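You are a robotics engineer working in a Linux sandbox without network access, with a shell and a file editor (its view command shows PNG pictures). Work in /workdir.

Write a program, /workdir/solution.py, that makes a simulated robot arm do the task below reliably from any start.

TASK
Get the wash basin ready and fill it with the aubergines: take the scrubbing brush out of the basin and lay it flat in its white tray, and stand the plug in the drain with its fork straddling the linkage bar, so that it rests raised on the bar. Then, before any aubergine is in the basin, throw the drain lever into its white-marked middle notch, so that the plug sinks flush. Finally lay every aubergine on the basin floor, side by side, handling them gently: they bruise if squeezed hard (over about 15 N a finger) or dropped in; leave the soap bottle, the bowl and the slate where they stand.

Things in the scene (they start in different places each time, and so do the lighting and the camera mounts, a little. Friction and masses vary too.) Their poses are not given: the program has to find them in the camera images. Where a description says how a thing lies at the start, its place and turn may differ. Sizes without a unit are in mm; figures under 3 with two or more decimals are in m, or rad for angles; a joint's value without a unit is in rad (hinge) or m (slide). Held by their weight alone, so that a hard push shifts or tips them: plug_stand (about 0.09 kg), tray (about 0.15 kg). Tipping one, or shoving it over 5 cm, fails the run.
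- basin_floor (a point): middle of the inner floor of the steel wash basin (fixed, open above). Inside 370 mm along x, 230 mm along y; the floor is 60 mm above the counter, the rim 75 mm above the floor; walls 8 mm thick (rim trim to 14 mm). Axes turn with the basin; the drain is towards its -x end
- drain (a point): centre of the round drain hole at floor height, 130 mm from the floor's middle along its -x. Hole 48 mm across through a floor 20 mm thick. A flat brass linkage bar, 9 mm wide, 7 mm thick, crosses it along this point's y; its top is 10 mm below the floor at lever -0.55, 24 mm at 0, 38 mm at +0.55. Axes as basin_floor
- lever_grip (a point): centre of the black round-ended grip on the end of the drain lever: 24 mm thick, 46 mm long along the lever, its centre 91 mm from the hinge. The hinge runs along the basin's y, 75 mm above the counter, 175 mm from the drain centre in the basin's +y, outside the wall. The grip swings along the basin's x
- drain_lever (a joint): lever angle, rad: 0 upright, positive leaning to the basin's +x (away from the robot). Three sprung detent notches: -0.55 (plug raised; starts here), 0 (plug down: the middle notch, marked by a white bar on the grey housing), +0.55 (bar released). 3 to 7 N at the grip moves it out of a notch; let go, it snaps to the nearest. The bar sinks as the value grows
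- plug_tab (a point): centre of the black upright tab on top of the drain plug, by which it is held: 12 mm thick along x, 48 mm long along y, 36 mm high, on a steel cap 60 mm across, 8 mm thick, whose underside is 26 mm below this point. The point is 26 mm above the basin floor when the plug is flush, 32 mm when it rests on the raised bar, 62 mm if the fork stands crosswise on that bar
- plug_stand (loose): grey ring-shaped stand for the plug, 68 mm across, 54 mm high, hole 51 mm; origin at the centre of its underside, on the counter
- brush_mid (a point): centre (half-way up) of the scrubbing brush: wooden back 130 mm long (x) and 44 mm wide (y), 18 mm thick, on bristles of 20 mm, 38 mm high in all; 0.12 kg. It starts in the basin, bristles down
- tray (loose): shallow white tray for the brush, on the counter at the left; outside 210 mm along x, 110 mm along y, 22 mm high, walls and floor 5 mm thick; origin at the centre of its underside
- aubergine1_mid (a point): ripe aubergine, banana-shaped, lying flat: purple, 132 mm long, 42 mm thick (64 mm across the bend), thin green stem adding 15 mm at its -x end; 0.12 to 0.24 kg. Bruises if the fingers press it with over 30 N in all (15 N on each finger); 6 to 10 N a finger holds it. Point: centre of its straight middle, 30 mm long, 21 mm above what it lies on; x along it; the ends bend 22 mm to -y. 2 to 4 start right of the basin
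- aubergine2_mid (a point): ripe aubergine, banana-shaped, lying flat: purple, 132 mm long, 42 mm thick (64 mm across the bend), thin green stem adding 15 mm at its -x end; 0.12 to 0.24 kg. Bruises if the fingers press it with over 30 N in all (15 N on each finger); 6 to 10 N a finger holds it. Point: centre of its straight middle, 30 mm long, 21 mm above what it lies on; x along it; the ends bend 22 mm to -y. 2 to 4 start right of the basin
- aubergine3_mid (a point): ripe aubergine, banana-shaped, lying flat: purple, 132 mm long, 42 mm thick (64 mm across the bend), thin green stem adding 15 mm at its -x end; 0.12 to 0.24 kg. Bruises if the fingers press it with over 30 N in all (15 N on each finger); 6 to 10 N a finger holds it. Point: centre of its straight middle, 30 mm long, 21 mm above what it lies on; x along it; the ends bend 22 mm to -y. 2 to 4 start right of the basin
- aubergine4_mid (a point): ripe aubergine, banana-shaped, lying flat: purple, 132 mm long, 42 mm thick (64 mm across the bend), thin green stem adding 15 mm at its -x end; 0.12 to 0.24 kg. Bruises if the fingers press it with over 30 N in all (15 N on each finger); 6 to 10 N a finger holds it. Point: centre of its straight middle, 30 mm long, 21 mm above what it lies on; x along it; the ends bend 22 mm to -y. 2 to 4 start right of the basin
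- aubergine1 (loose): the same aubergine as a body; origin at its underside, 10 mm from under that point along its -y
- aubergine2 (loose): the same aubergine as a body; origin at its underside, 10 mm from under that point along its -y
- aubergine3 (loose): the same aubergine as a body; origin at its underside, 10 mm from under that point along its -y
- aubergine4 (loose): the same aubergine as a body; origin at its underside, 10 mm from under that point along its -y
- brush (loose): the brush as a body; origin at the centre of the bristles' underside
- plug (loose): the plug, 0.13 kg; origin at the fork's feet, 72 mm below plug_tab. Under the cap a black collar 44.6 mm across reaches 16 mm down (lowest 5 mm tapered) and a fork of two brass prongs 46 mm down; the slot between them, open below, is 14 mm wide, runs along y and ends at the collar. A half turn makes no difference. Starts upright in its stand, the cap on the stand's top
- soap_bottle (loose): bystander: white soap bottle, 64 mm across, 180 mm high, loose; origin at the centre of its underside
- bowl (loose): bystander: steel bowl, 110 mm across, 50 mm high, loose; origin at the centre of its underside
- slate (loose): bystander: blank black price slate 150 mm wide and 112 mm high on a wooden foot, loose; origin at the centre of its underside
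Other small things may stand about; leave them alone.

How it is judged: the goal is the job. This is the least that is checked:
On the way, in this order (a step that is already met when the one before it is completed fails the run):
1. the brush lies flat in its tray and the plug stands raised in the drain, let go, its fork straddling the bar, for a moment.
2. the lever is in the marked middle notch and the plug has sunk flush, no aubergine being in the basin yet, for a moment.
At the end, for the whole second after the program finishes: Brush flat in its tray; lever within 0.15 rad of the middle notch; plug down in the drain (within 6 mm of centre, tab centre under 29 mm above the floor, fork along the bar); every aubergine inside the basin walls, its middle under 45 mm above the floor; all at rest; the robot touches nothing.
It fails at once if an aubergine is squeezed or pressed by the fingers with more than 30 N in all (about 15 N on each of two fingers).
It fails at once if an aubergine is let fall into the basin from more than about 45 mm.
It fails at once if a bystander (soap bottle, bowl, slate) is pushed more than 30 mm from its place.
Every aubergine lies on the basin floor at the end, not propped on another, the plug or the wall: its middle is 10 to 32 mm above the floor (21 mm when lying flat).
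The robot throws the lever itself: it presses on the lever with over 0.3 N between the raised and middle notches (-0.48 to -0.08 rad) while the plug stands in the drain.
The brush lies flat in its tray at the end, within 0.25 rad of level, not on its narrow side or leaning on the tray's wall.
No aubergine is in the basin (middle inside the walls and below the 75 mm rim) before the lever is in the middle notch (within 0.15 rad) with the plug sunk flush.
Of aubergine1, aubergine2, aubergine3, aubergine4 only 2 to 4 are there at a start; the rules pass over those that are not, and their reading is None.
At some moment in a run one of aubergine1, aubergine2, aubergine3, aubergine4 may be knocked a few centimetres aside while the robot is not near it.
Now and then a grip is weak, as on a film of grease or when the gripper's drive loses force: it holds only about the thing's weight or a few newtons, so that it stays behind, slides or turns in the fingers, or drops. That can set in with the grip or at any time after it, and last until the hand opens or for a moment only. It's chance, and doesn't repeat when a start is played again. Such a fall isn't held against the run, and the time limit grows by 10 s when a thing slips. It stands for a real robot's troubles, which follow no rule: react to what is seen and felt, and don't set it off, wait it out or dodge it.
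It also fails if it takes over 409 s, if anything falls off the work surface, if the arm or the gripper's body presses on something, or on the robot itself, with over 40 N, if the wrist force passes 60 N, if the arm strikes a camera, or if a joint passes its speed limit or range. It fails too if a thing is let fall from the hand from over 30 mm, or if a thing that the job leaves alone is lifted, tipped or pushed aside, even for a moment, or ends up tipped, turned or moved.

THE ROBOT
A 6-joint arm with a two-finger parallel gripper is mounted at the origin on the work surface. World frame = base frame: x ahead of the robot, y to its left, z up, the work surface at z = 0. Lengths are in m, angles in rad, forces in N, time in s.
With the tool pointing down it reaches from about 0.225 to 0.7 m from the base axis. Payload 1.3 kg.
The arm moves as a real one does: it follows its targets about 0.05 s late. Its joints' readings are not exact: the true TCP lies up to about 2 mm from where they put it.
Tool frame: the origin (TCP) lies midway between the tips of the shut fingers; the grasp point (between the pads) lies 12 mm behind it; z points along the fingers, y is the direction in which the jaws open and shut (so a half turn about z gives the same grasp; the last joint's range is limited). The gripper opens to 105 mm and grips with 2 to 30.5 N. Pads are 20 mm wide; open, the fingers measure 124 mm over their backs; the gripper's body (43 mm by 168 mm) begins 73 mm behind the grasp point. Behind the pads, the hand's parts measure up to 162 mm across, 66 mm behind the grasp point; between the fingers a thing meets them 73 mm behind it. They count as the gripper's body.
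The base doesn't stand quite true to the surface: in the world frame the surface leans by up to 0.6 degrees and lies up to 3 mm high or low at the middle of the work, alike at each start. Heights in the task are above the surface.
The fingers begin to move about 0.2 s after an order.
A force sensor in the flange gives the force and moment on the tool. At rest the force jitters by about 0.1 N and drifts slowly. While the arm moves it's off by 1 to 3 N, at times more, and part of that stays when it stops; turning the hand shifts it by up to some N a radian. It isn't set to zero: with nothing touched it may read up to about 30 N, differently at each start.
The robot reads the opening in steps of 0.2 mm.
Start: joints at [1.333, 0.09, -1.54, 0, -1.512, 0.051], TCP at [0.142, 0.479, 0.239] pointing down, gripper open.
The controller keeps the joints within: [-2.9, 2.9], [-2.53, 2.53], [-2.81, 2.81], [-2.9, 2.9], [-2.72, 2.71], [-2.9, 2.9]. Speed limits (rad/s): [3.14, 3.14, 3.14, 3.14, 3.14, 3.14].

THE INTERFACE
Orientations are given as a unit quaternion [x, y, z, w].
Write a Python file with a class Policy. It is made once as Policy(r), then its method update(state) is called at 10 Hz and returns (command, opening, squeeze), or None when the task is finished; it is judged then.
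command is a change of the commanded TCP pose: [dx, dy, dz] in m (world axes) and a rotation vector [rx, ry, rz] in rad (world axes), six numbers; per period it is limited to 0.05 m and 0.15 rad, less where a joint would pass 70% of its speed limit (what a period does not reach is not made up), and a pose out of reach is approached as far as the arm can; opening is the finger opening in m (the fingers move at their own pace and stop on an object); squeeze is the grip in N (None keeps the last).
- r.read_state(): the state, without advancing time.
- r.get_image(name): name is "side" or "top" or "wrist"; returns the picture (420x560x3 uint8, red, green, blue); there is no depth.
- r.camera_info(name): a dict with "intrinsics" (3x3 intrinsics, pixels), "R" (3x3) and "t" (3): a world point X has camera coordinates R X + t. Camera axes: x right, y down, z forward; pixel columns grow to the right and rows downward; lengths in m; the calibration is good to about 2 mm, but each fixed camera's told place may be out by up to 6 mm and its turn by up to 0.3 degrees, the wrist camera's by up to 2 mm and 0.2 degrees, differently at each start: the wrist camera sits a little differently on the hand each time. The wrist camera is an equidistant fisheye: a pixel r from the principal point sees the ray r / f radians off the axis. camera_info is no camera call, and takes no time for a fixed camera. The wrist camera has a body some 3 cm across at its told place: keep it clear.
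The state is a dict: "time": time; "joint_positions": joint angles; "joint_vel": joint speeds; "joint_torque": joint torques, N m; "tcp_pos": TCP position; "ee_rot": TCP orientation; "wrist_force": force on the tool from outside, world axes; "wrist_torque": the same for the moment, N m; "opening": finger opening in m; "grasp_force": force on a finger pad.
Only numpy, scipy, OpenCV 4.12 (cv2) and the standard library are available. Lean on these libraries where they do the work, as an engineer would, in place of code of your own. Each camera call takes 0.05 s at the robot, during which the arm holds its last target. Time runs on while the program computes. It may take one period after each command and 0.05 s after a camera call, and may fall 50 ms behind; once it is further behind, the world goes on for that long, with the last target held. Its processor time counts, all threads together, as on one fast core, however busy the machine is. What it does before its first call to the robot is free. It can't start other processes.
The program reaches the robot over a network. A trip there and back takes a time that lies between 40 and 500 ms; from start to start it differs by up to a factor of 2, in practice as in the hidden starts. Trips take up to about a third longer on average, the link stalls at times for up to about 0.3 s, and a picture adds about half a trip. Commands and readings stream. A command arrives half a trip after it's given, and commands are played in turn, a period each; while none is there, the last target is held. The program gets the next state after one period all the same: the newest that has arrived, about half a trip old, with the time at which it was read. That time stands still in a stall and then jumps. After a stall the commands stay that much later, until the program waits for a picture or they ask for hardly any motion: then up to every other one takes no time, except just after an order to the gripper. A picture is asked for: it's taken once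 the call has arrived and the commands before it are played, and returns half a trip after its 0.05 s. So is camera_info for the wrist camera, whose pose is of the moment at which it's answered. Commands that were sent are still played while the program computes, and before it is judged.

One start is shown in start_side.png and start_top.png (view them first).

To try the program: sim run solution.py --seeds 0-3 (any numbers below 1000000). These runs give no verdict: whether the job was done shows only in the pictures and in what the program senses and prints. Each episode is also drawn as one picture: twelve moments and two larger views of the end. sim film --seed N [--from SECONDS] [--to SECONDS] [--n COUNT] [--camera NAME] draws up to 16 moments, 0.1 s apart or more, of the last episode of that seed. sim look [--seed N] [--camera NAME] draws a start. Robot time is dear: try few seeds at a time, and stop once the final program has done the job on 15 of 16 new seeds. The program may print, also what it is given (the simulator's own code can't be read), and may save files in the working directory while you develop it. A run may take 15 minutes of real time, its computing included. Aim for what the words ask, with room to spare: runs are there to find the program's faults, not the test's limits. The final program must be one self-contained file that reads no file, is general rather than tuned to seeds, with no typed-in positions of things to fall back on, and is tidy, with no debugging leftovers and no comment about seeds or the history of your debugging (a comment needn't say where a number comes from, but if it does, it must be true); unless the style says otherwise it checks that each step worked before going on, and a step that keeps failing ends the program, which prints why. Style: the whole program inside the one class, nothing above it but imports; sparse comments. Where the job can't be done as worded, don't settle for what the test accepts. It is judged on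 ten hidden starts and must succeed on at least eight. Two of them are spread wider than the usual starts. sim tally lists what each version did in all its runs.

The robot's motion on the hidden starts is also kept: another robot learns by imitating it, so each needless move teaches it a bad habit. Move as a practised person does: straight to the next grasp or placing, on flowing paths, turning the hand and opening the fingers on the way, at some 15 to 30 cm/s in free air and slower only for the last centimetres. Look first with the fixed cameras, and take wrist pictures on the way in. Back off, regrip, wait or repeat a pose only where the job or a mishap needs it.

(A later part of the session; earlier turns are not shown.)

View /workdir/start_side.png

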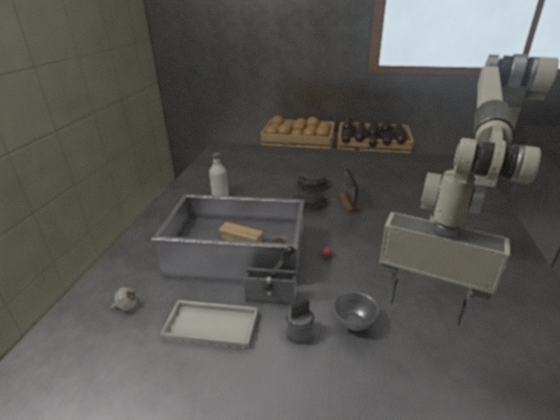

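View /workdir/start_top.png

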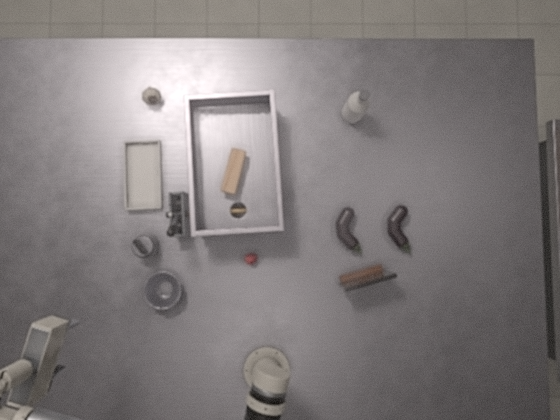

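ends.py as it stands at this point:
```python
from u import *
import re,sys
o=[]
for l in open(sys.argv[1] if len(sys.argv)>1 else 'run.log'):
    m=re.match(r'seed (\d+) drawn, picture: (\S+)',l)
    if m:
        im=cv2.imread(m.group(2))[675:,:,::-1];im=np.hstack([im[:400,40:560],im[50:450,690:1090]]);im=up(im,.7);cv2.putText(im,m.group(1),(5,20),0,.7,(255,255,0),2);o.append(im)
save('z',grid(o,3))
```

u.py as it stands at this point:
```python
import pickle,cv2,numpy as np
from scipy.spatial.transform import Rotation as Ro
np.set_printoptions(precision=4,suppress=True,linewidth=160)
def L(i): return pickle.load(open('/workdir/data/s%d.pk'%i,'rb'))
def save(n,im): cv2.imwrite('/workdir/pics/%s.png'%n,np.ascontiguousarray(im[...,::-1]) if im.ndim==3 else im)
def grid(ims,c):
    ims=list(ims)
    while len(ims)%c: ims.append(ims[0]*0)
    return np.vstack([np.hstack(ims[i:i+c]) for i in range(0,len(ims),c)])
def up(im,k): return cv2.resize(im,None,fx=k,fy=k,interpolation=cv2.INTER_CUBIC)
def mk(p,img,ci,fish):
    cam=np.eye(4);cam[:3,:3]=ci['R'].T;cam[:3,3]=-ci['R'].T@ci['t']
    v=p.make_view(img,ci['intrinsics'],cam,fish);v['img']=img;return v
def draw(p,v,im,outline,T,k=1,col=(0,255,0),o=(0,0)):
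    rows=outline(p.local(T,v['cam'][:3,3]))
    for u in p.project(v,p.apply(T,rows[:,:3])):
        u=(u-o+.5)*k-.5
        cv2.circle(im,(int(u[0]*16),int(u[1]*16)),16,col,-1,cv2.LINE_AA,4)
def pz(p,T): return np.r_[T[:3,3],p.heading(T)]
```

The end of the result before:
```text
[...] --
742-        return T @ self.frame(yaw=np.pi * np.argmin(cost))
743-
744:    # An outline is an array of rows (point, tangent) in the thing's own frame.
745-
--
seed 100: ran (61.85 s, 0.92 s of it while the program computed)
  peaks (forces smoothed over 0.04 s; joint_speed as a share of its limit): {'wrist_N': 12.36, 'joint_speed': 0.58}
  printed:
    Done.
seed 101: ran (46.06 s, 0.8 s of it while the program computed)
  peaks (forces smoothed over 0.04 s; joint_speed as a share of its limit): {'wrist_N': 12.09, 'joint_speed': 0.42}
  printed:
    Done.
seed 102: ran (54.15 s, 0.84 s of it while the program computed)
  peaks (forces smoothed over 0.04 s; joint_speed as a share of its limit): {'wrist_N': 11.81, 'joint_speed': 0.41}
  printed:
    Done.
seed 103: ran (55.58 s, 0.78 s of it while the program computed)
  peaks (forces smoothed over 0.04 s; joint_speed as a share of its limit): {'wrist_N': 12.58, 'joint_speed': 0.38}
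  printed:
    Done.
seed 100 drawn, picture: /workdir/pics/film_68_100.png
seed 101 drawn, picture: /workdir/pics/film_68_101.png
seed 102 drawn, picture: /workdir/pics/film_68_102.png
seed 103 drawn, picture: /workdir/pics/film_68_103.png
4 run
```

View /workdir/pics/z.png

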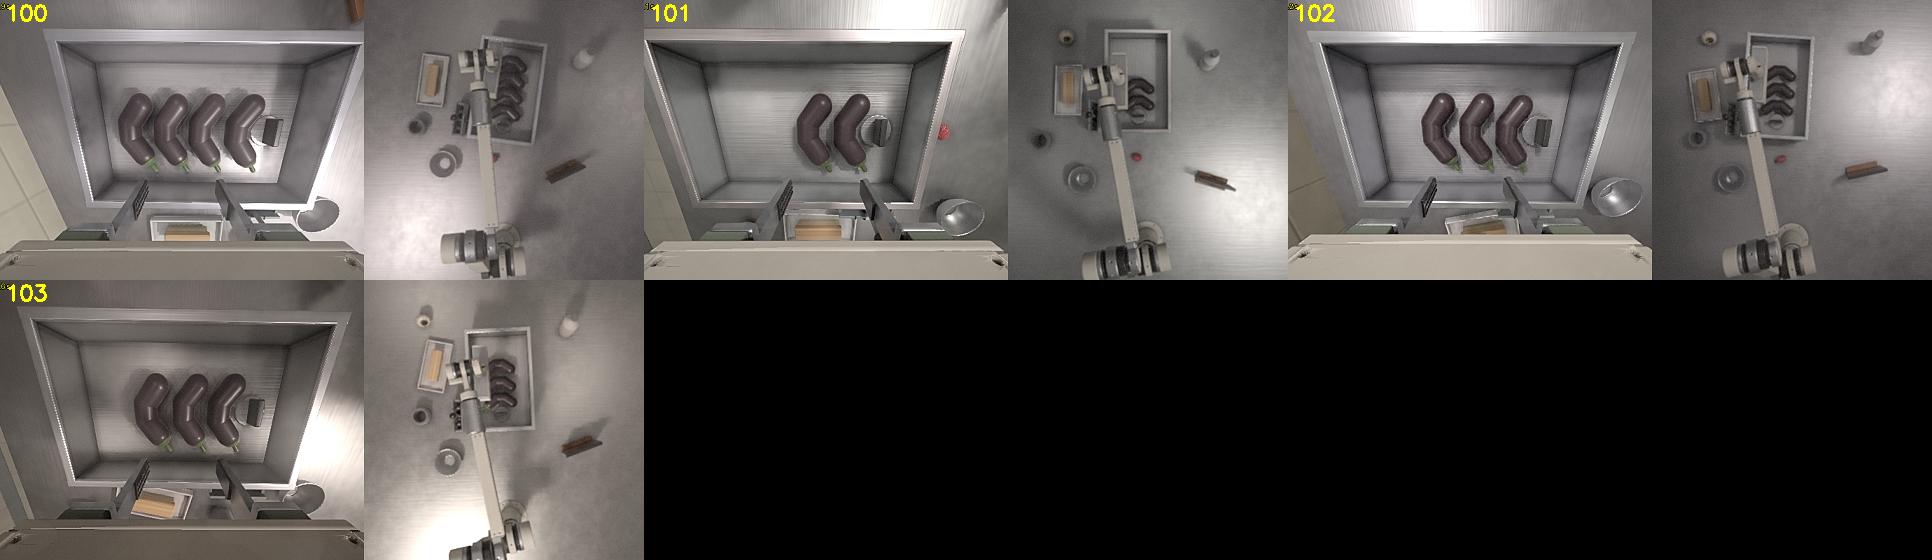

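```bash
cd /workdir && sim run solution.py --seeds 104-109 > f2.log; grep -v -e drawn -e printed: f2.log | sed 's/peaks (.*limit)://'; python3 ends.py f2.log
```

View /workdir/pics/z.png

```text
seed 104: ran (55.6 s, 0.88 s of it while the program computed)
   {'wrist_N': 11.12, 'joint_speed': 0.41}
    Done.
seed 105: ran (54.27 s, 0.86 s of it while the program computed)
   {'wrist_N': 11.97, 'joint_speed': 0.41}
    Done.
seed 106: ran (48.9 s, 0.92 s of it while the program computed)
   {'wrist_N': 11.85, 'joint_speed': 0.43}
    15.5 s, standing the plug in the drain: it slipped from the fingers.
    Done.
seed 107: ran (57.03 s, 0.94 s of it while the program computed)
   {'wrist_N': 12.51, 'joint_speed': 0.42}
    28.4 s, laying the aubergines in the basin: it slipped from the fingers.
    Done.
seed 108: ran (43.72 s, 0.66 s of it while the program computed)
   {'wrist_N': 13.02, 'joint_speed': 0.45}
    Done.
seed 109: ran (47.12 s, 0.87 s of it while the program computed)
   {'wrist_N': 10.96, 'joint_speed': 0.43}
    13.6 s, standing the plug in the drain: it slipped from the fingers.
    Done.
6 run
```

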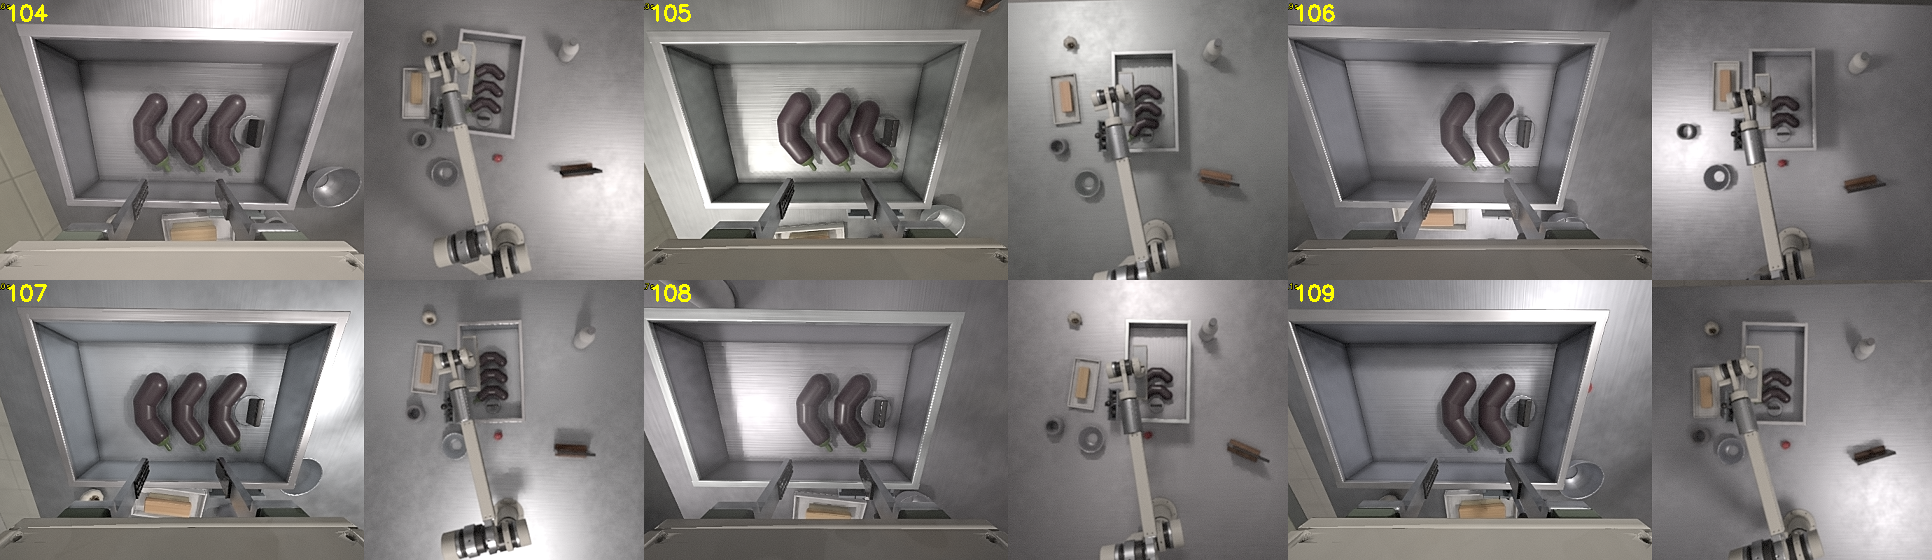

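```bash
cd /workdir && sim film --seed 105 --from 30 --to 54 --n 16 --camera top; python3 - <<'P'
import re,cv2
p=re.search(r'seed 105 drawn, picture: (\S+)',open('f2.log').read()).group(1)
im=cv2.imread(p)[675:];cv2.imwrite('pics/z2.png',cv2.resize(im[110:270,210:430],None,fx=4,fy=4,interpolation=cv2.INTER_CUBIC))
P
```

View /workdir/pics/z2.png

```text
picture: /workdir/pics/part_0_105.png
```

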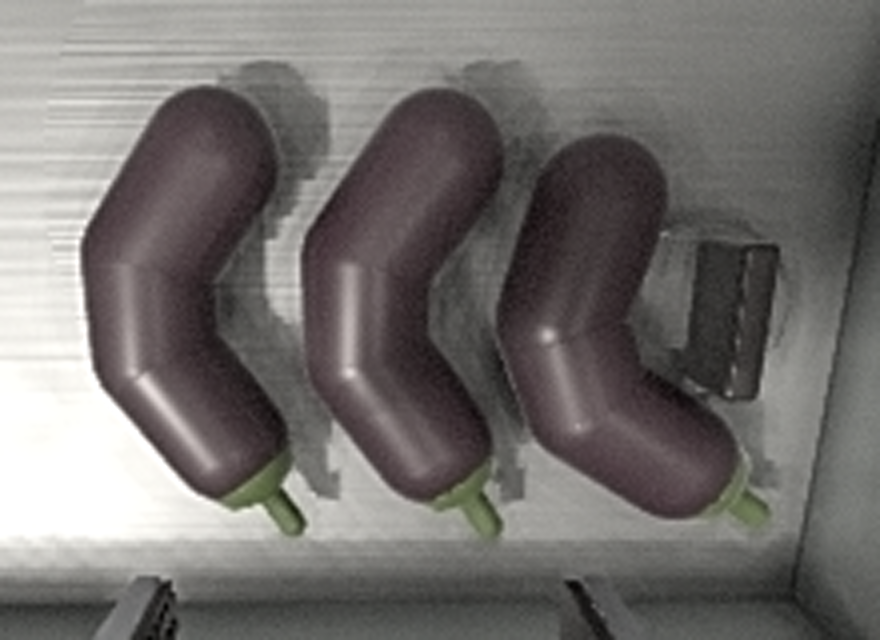

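View /workdir/pics/part_0_105.png

```bash
cd /workdir && sim run solution.py --seeds 110-115 > f3.log; grep -v -e drawn -e printed: f3.log | sed 's/peaks (.*limit)://'; python3 ends.py f3.log
```

View /workdir/pics/z.png

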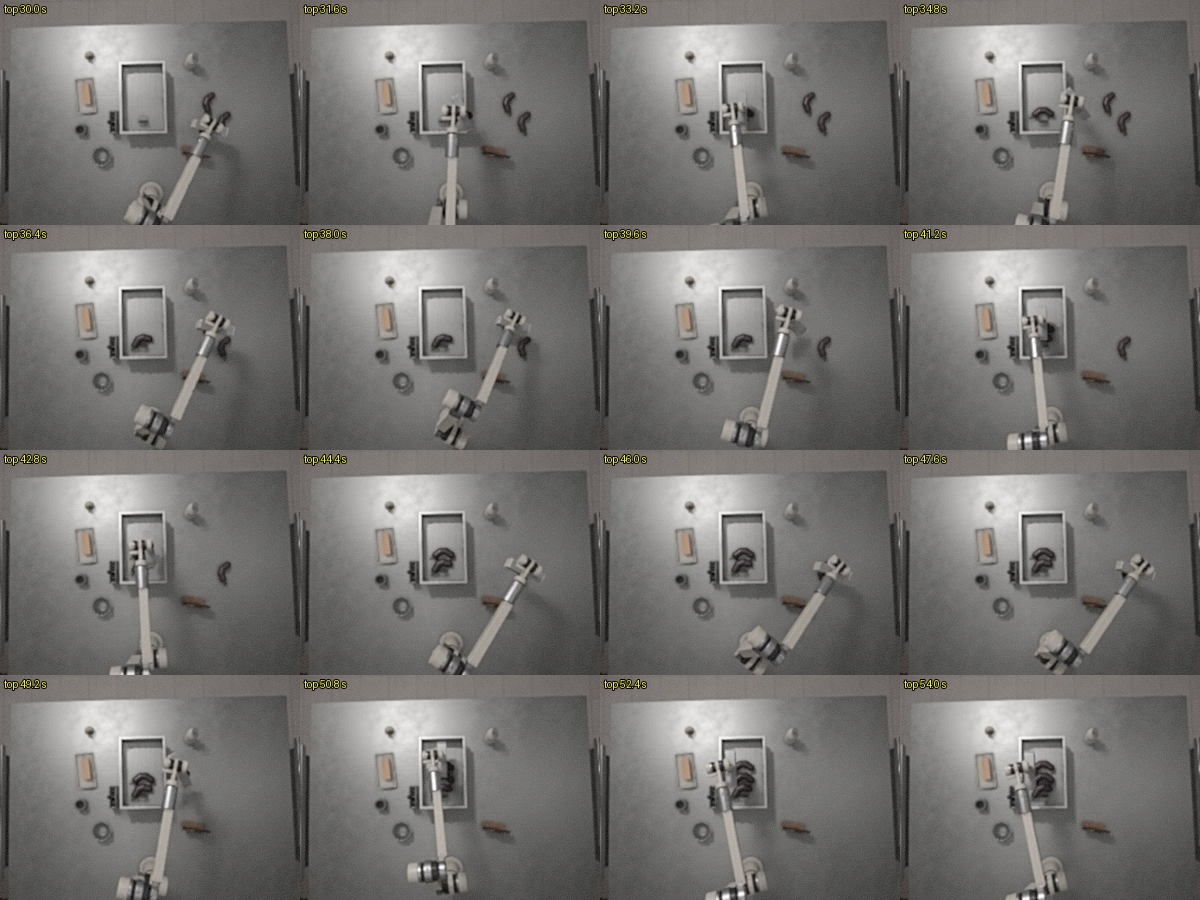

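```text
seed 110: ran (59.08 s, 1.11 s of it while the program computed)
   {'wrist_N': 12.73, 'joint_speed': 0.44}
    15.1 s, standing the plug in the drain: it slipped from the fingers.
    Done.
seed 111: ran (50.08 s, 0.95 s of it while the program computed)
   {'wrist_N': 13.23, 'joint_speed': 0.43}
    14.6 s, standing the plug in the drain: it slipped from the fingers.
    Done.
seed 112: ran (49.26 s, 0.8 s of it while the program computed)
   {'wrist_N': 11.77, 'joint_speed': 0.43}
    29.8 s, laying the aubergines in the basin: it slipped from the fingers.
    Done.
seed 113: ran (46.53 s, 0.73 s of it while the program computed)
   {'wrist_N': 12.89, 'joint_speed': 0.43}
    Done.
seed 114: ran (45.62 s, 0.71 s of it while the program computed)
   {'wrist_N': 13.48, 'joint_speed': 0.42}
    Done.
seed 115: ran (44.18 s, 0.7 s of it while the program computed)
   {'wrist_N': 13.85, 'joint_speed': 0.42}
    Done.
6 run
```

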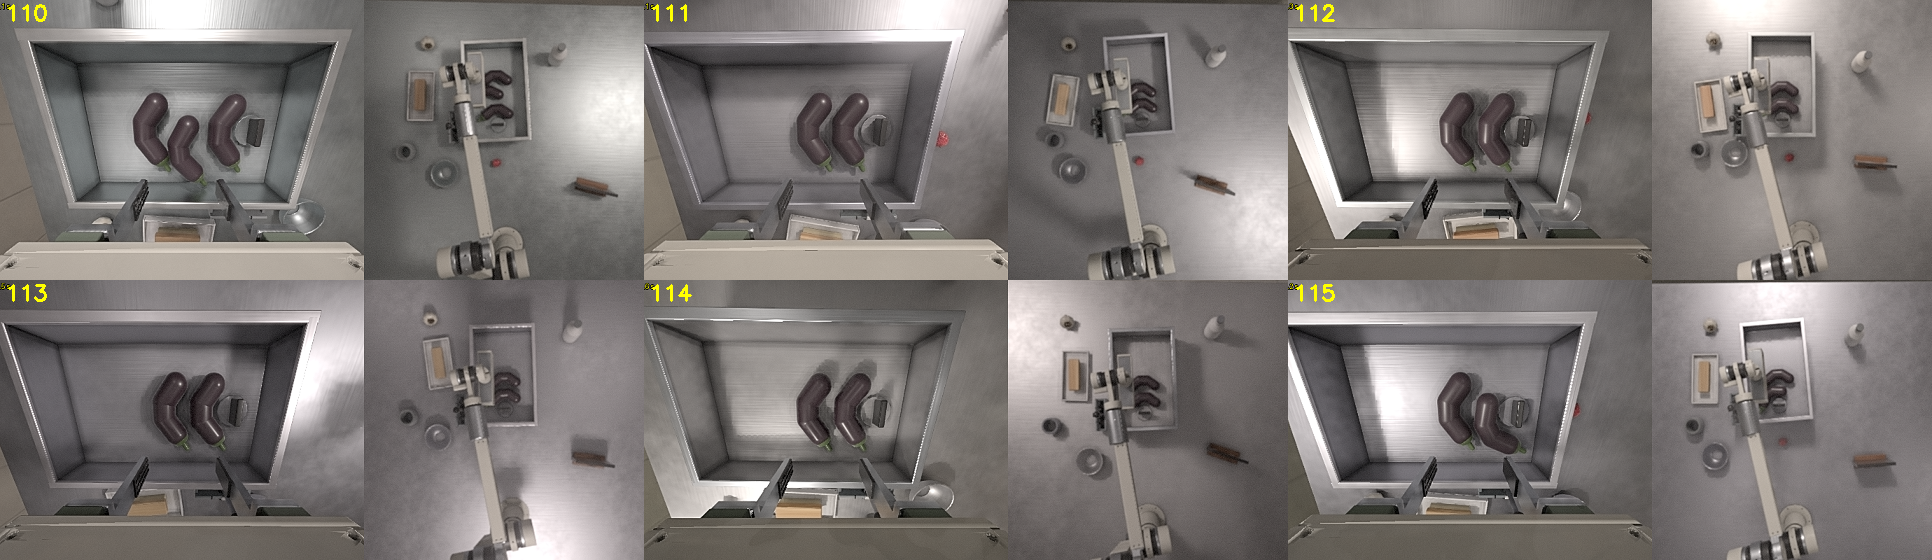

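```bash
cd /workdir && for a in "110 42 58 top" "115 31 44 top" "111 12.5 17 wrist" "109 11.5 16 side"; do set -- $a; sim film --seed $1 --from $2 --to $3 --n 12 --camera $4; done > x.log; cat x.log; python3 - <<'P'
import cv2,numpy as np
im=[cv2.imread(l.split()[-1]) for l in open('x.log')]
cv2.imwrite('pics/z.png',np.vstack(im[:2]));cv2.imwrite('pics/z2.png',np.vstack(im[2:]))
P
sim tally | tail -8
```

View /workdir/pics/z.png

View /workdir/pics/z2.png

```text
picture: /workdir/pics/part_1_110.png
picture: /workdir/pics/part_2_115.png
picture: /workdir/pics/part_3_111.png
picture: /workdir/pics/part_4_109.png
version 15, dev.py: 4 runs, on seeds 22-25; peak wrist force 16 N, highest fall 0 mm, largest shift of a thing to be left alone 3 mm
version 16, devd17.py: 1 runs, on seeds 17; peak wrist force 14 N, highest fall 131 mm, largest shift of a thing to be left alone 1 mm
version 17, devd22.py: 1 runs, on seeds 22; peak wrist force 14 N, highest fall 12 mm, largest shift of a thing to be left alone 3 mm
version 18, devd26.py: 1 runs, on seeds 26; peak wrist force 25 N, highest fall 46 mm, largest shift of a thing to be left alone 1 mm
version 19, devd20.py: 1 runs, on seeds 20; peak wrist force 38 N, highest fall 55 mm, largest shift of a thing to be left alone 2 mm
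version 20, devd30.py: 1 runs, on seeds 30; peak wrist force 36 N, highest fall 1 mm, largest shift of a thing to be left alone 1 mm
version 21, devd31.py: 1 runs, on seeds 31; peak wrist force 14 N, highest fall 0 mm, largest shift of a thing to be left alone 5 mm
version 22, solution.py as it stands: 16 runs, on seeds 100-115; peak wrist force 14 N, highest fall 0 mm, largest shift of a thing to be left alone 7 mm
```

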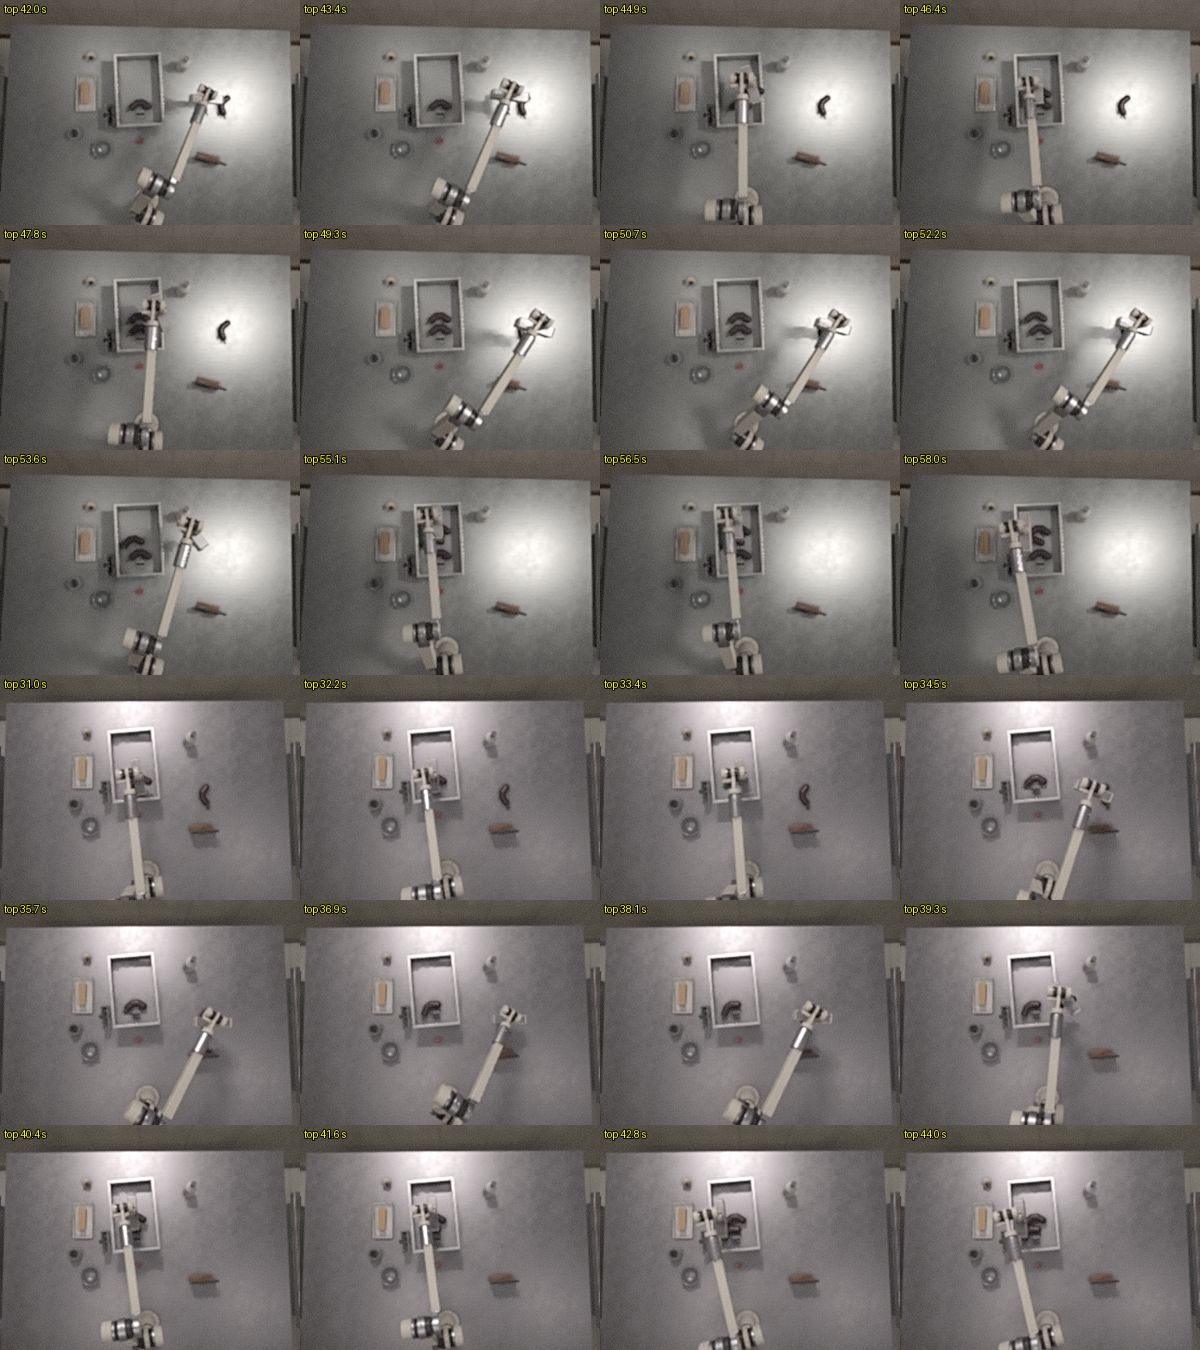

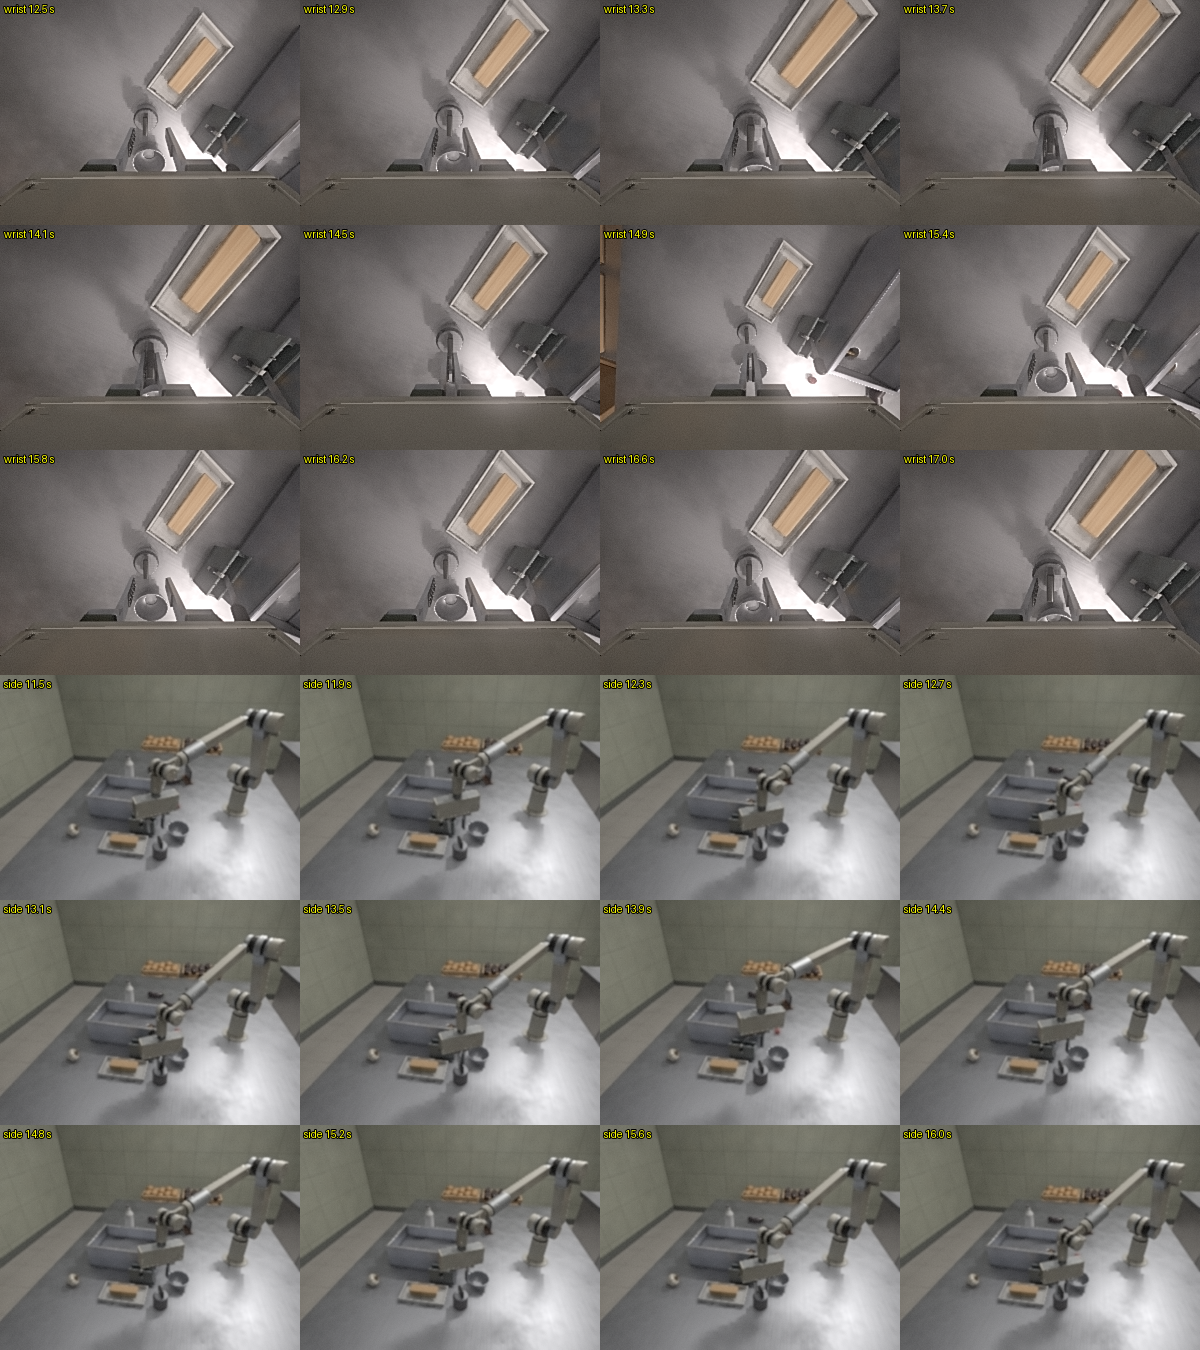

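```bash
cd /workdir && sim tally | cut -c1-190; sim --help; sim film --help
```

```text
versions 1-10: 50 runs
version 11, devd21.py: 1 runs, on seeds 21; peak wrist force 2 N, highest fall 34 mm, largest shift of a thing to be left alone 0 mm
version 12, devd11.py: 1 runs, on seeds 11; peak wrist force 28 N, highest fall 111 mm, largest shift of a thing to be left alone 0 mm
version 13, devd19.py: 1 runs, on seeds 19; peak wrist force 28 N, highest fall 76 mm, largest shift of a thing to be left alone 2 mm
version 14, devd20.py: 1 runs, on seeds 20; peak wrist force 13 N, highest fall 96 mm, largest shift of a thing to be left alone 2 mm
version 15, dev.py: 4 runs, on seeds 22-25; peak wrist force 16 N, highest fall 0 mm, largest shift of a thing to be left alone 3 mm
version 16, devd17.py: 1 runs, on seeds 17; peak wrist force 14 N, highest fall 131 mm, largest shift of a thing to be left alone 1 mm
version 17, devd22.py: 1 runs, on seeds 22; peak wrist force 14 N, highest fall 12 mm, largest shift of a thing to be left alone 3 mm
version 18, devd26.py: 1 runs, on seeds 26; peak wrist force 25 N, highest fall 46 mm, largest shift of a thing to be left alone 1 mm
version 19, devd20.py: 1 runs, on seeds 20; peak wrist force 38 N, highest fall 55 mm, largest shift of a thing to be left alone 2 mm
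version 20, devd30.py: 1 runs, on seeds 30; peak wrist force 36 N, highest fall 1 mm, largest shift of a thing to be left alone 1 mm
version 21, devd31.py: 1 runs, on seeds 31; peak wrist force 14 N, highest fall 0 mm, largest shift of a thing to be left alone 5 mm
version 22, solution.py as it stands: 16 runs, on seeds 100-115; peak wrist force 14 N, highest fall 0 mm, largest shift of a thing to be left alone 7 mm
usage: sim [-h] {run,look,film,tally} ...

positional arguments:
  {run,look,film,tally}

options:
  -h, --help            show this help message and exit
usage: sim film [-h] [--seed SEED] [--from START] [--to STOP] [--n N]
                [--camera CAMERA]

options:
  -h, --help       show this help message and exit
  --seed SEED
  --from START
  --to STOP
  --n N
  --camera CAMERA
```

```bash
cd /workdir && sim film --seed 112 --n 2 --camera top; python3 - <<'P'
from u import *
o=[]
for s in (31,22,23,24):
    d=pickle.load(open('data/r%d.pk'%s,'rb'));T=[v for v in d['V'] if not v['fisheye'] and np.abs(v['cam']-d['V'][0]['cam']).max()<.05]
    a,b=[cv2.GaussianBlur(v['img'],(0,0),.7).astype(float) for v in (T[0],T[-1])]
    o+= [up(T[0]['img'][40:330,100:440],1.4),up(np.clip(128+3*(b-a),0,255).astype(np.uint8)[40:330,100:440],1.4)]
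save('z',grid(o,4))
P
python3 -c "
import cv2,glob;print([(f,cv2.imread(f).shape) for f in glob.glob('pics/part_*_112.png')])"
```

View /workdir/pics/z.png

```text
picture: /workdir/pics/part_5_112.png
[('pics/part_5_112.png', (450, 1200, 3))]
```

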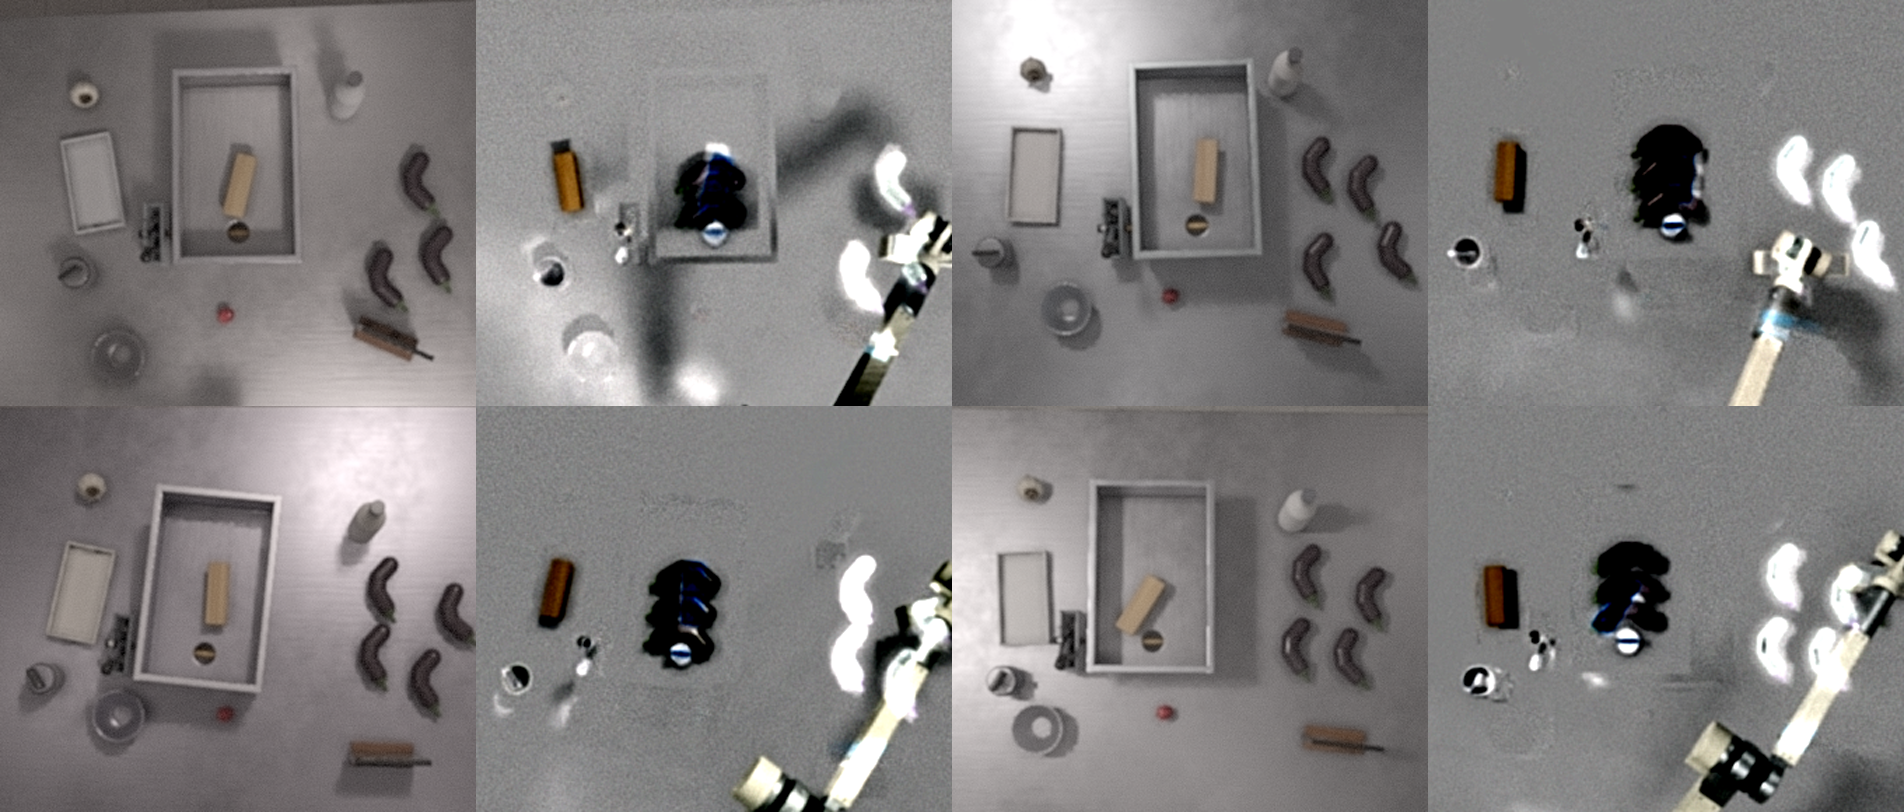

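```bash
cd /workdir && for s in $(seq 100 115); do sim film --seed $s --n 2 --camera top; done > x.log; python3 - <<'P'
from u import *
o=[]
for l in open('x.log'):
    f=l.split()[-1];im=cv2.GaussianBlur(cv2.imread(f)[:,:,::-1].astype(np.float32),(0,0),.7)
    a,b=im[:,:600],im[:,600:]
    d=np.clip(128+3*(b-a),0,255).astype(np.uint8)[70:360,120:480];d=up(d,1.3);cv2.putText(d,f[-7:-4],(5,20),0,.7,(255,255,0),2);o.append(d)
save('z',grid(o,4))
P
```

View /workdir/pics/z.png

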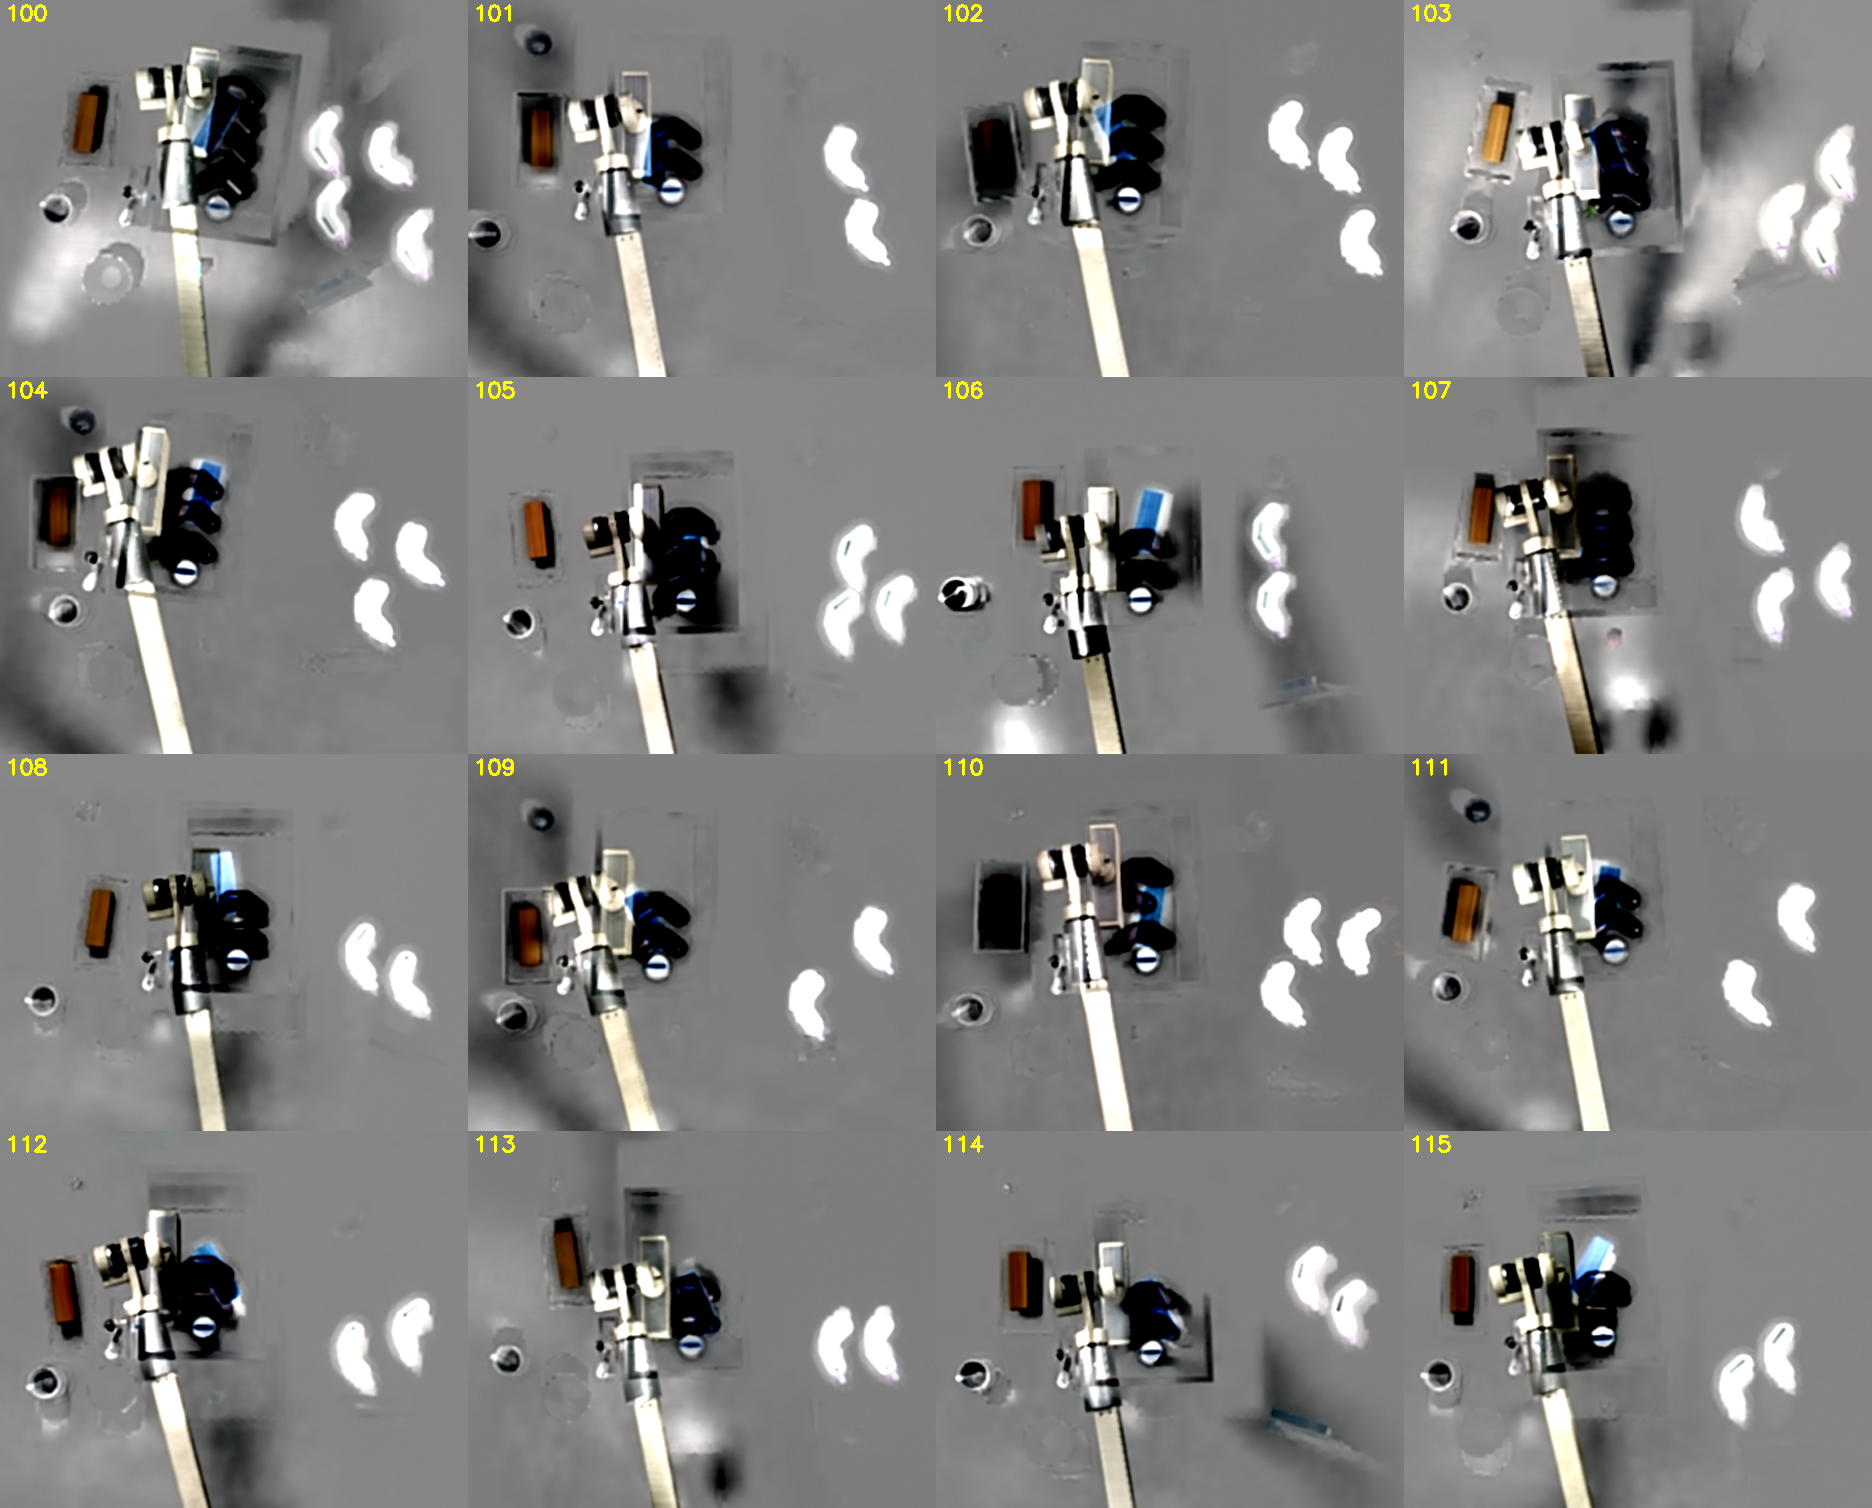

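```bash
cd /workdir && f=$(sim film --seed 106 --from 13.8 --to 19.8 --n 16 --camera wrist | awk '{print $2}'); cp $f pics/z.png; head -8 solution.py; grep -nE 'note|seed|open\(|debug' solution.py
```

View /workdir/pics/z.png

```text
import itertools

import cv2
import numpy as np
from scipy.spatial.transform import Rotation


class Policy:
```

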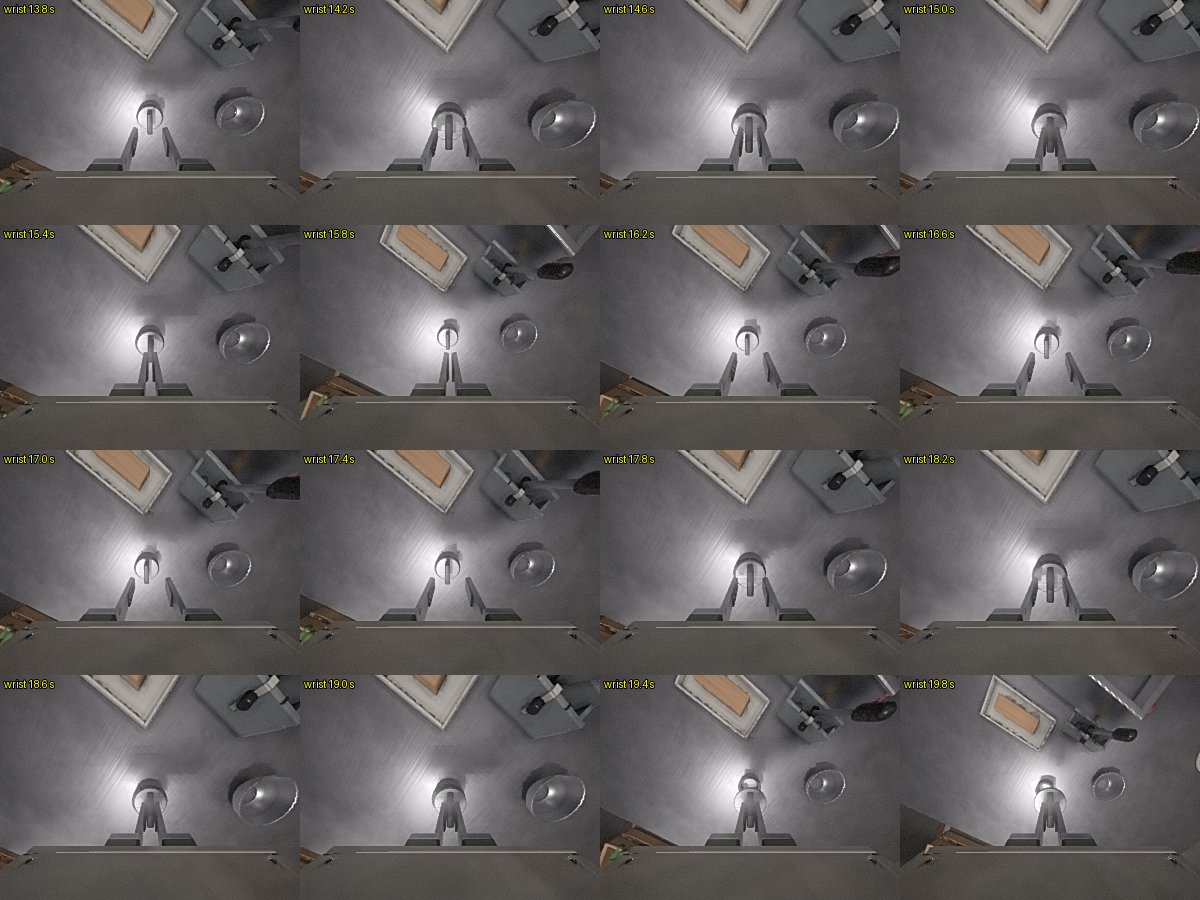

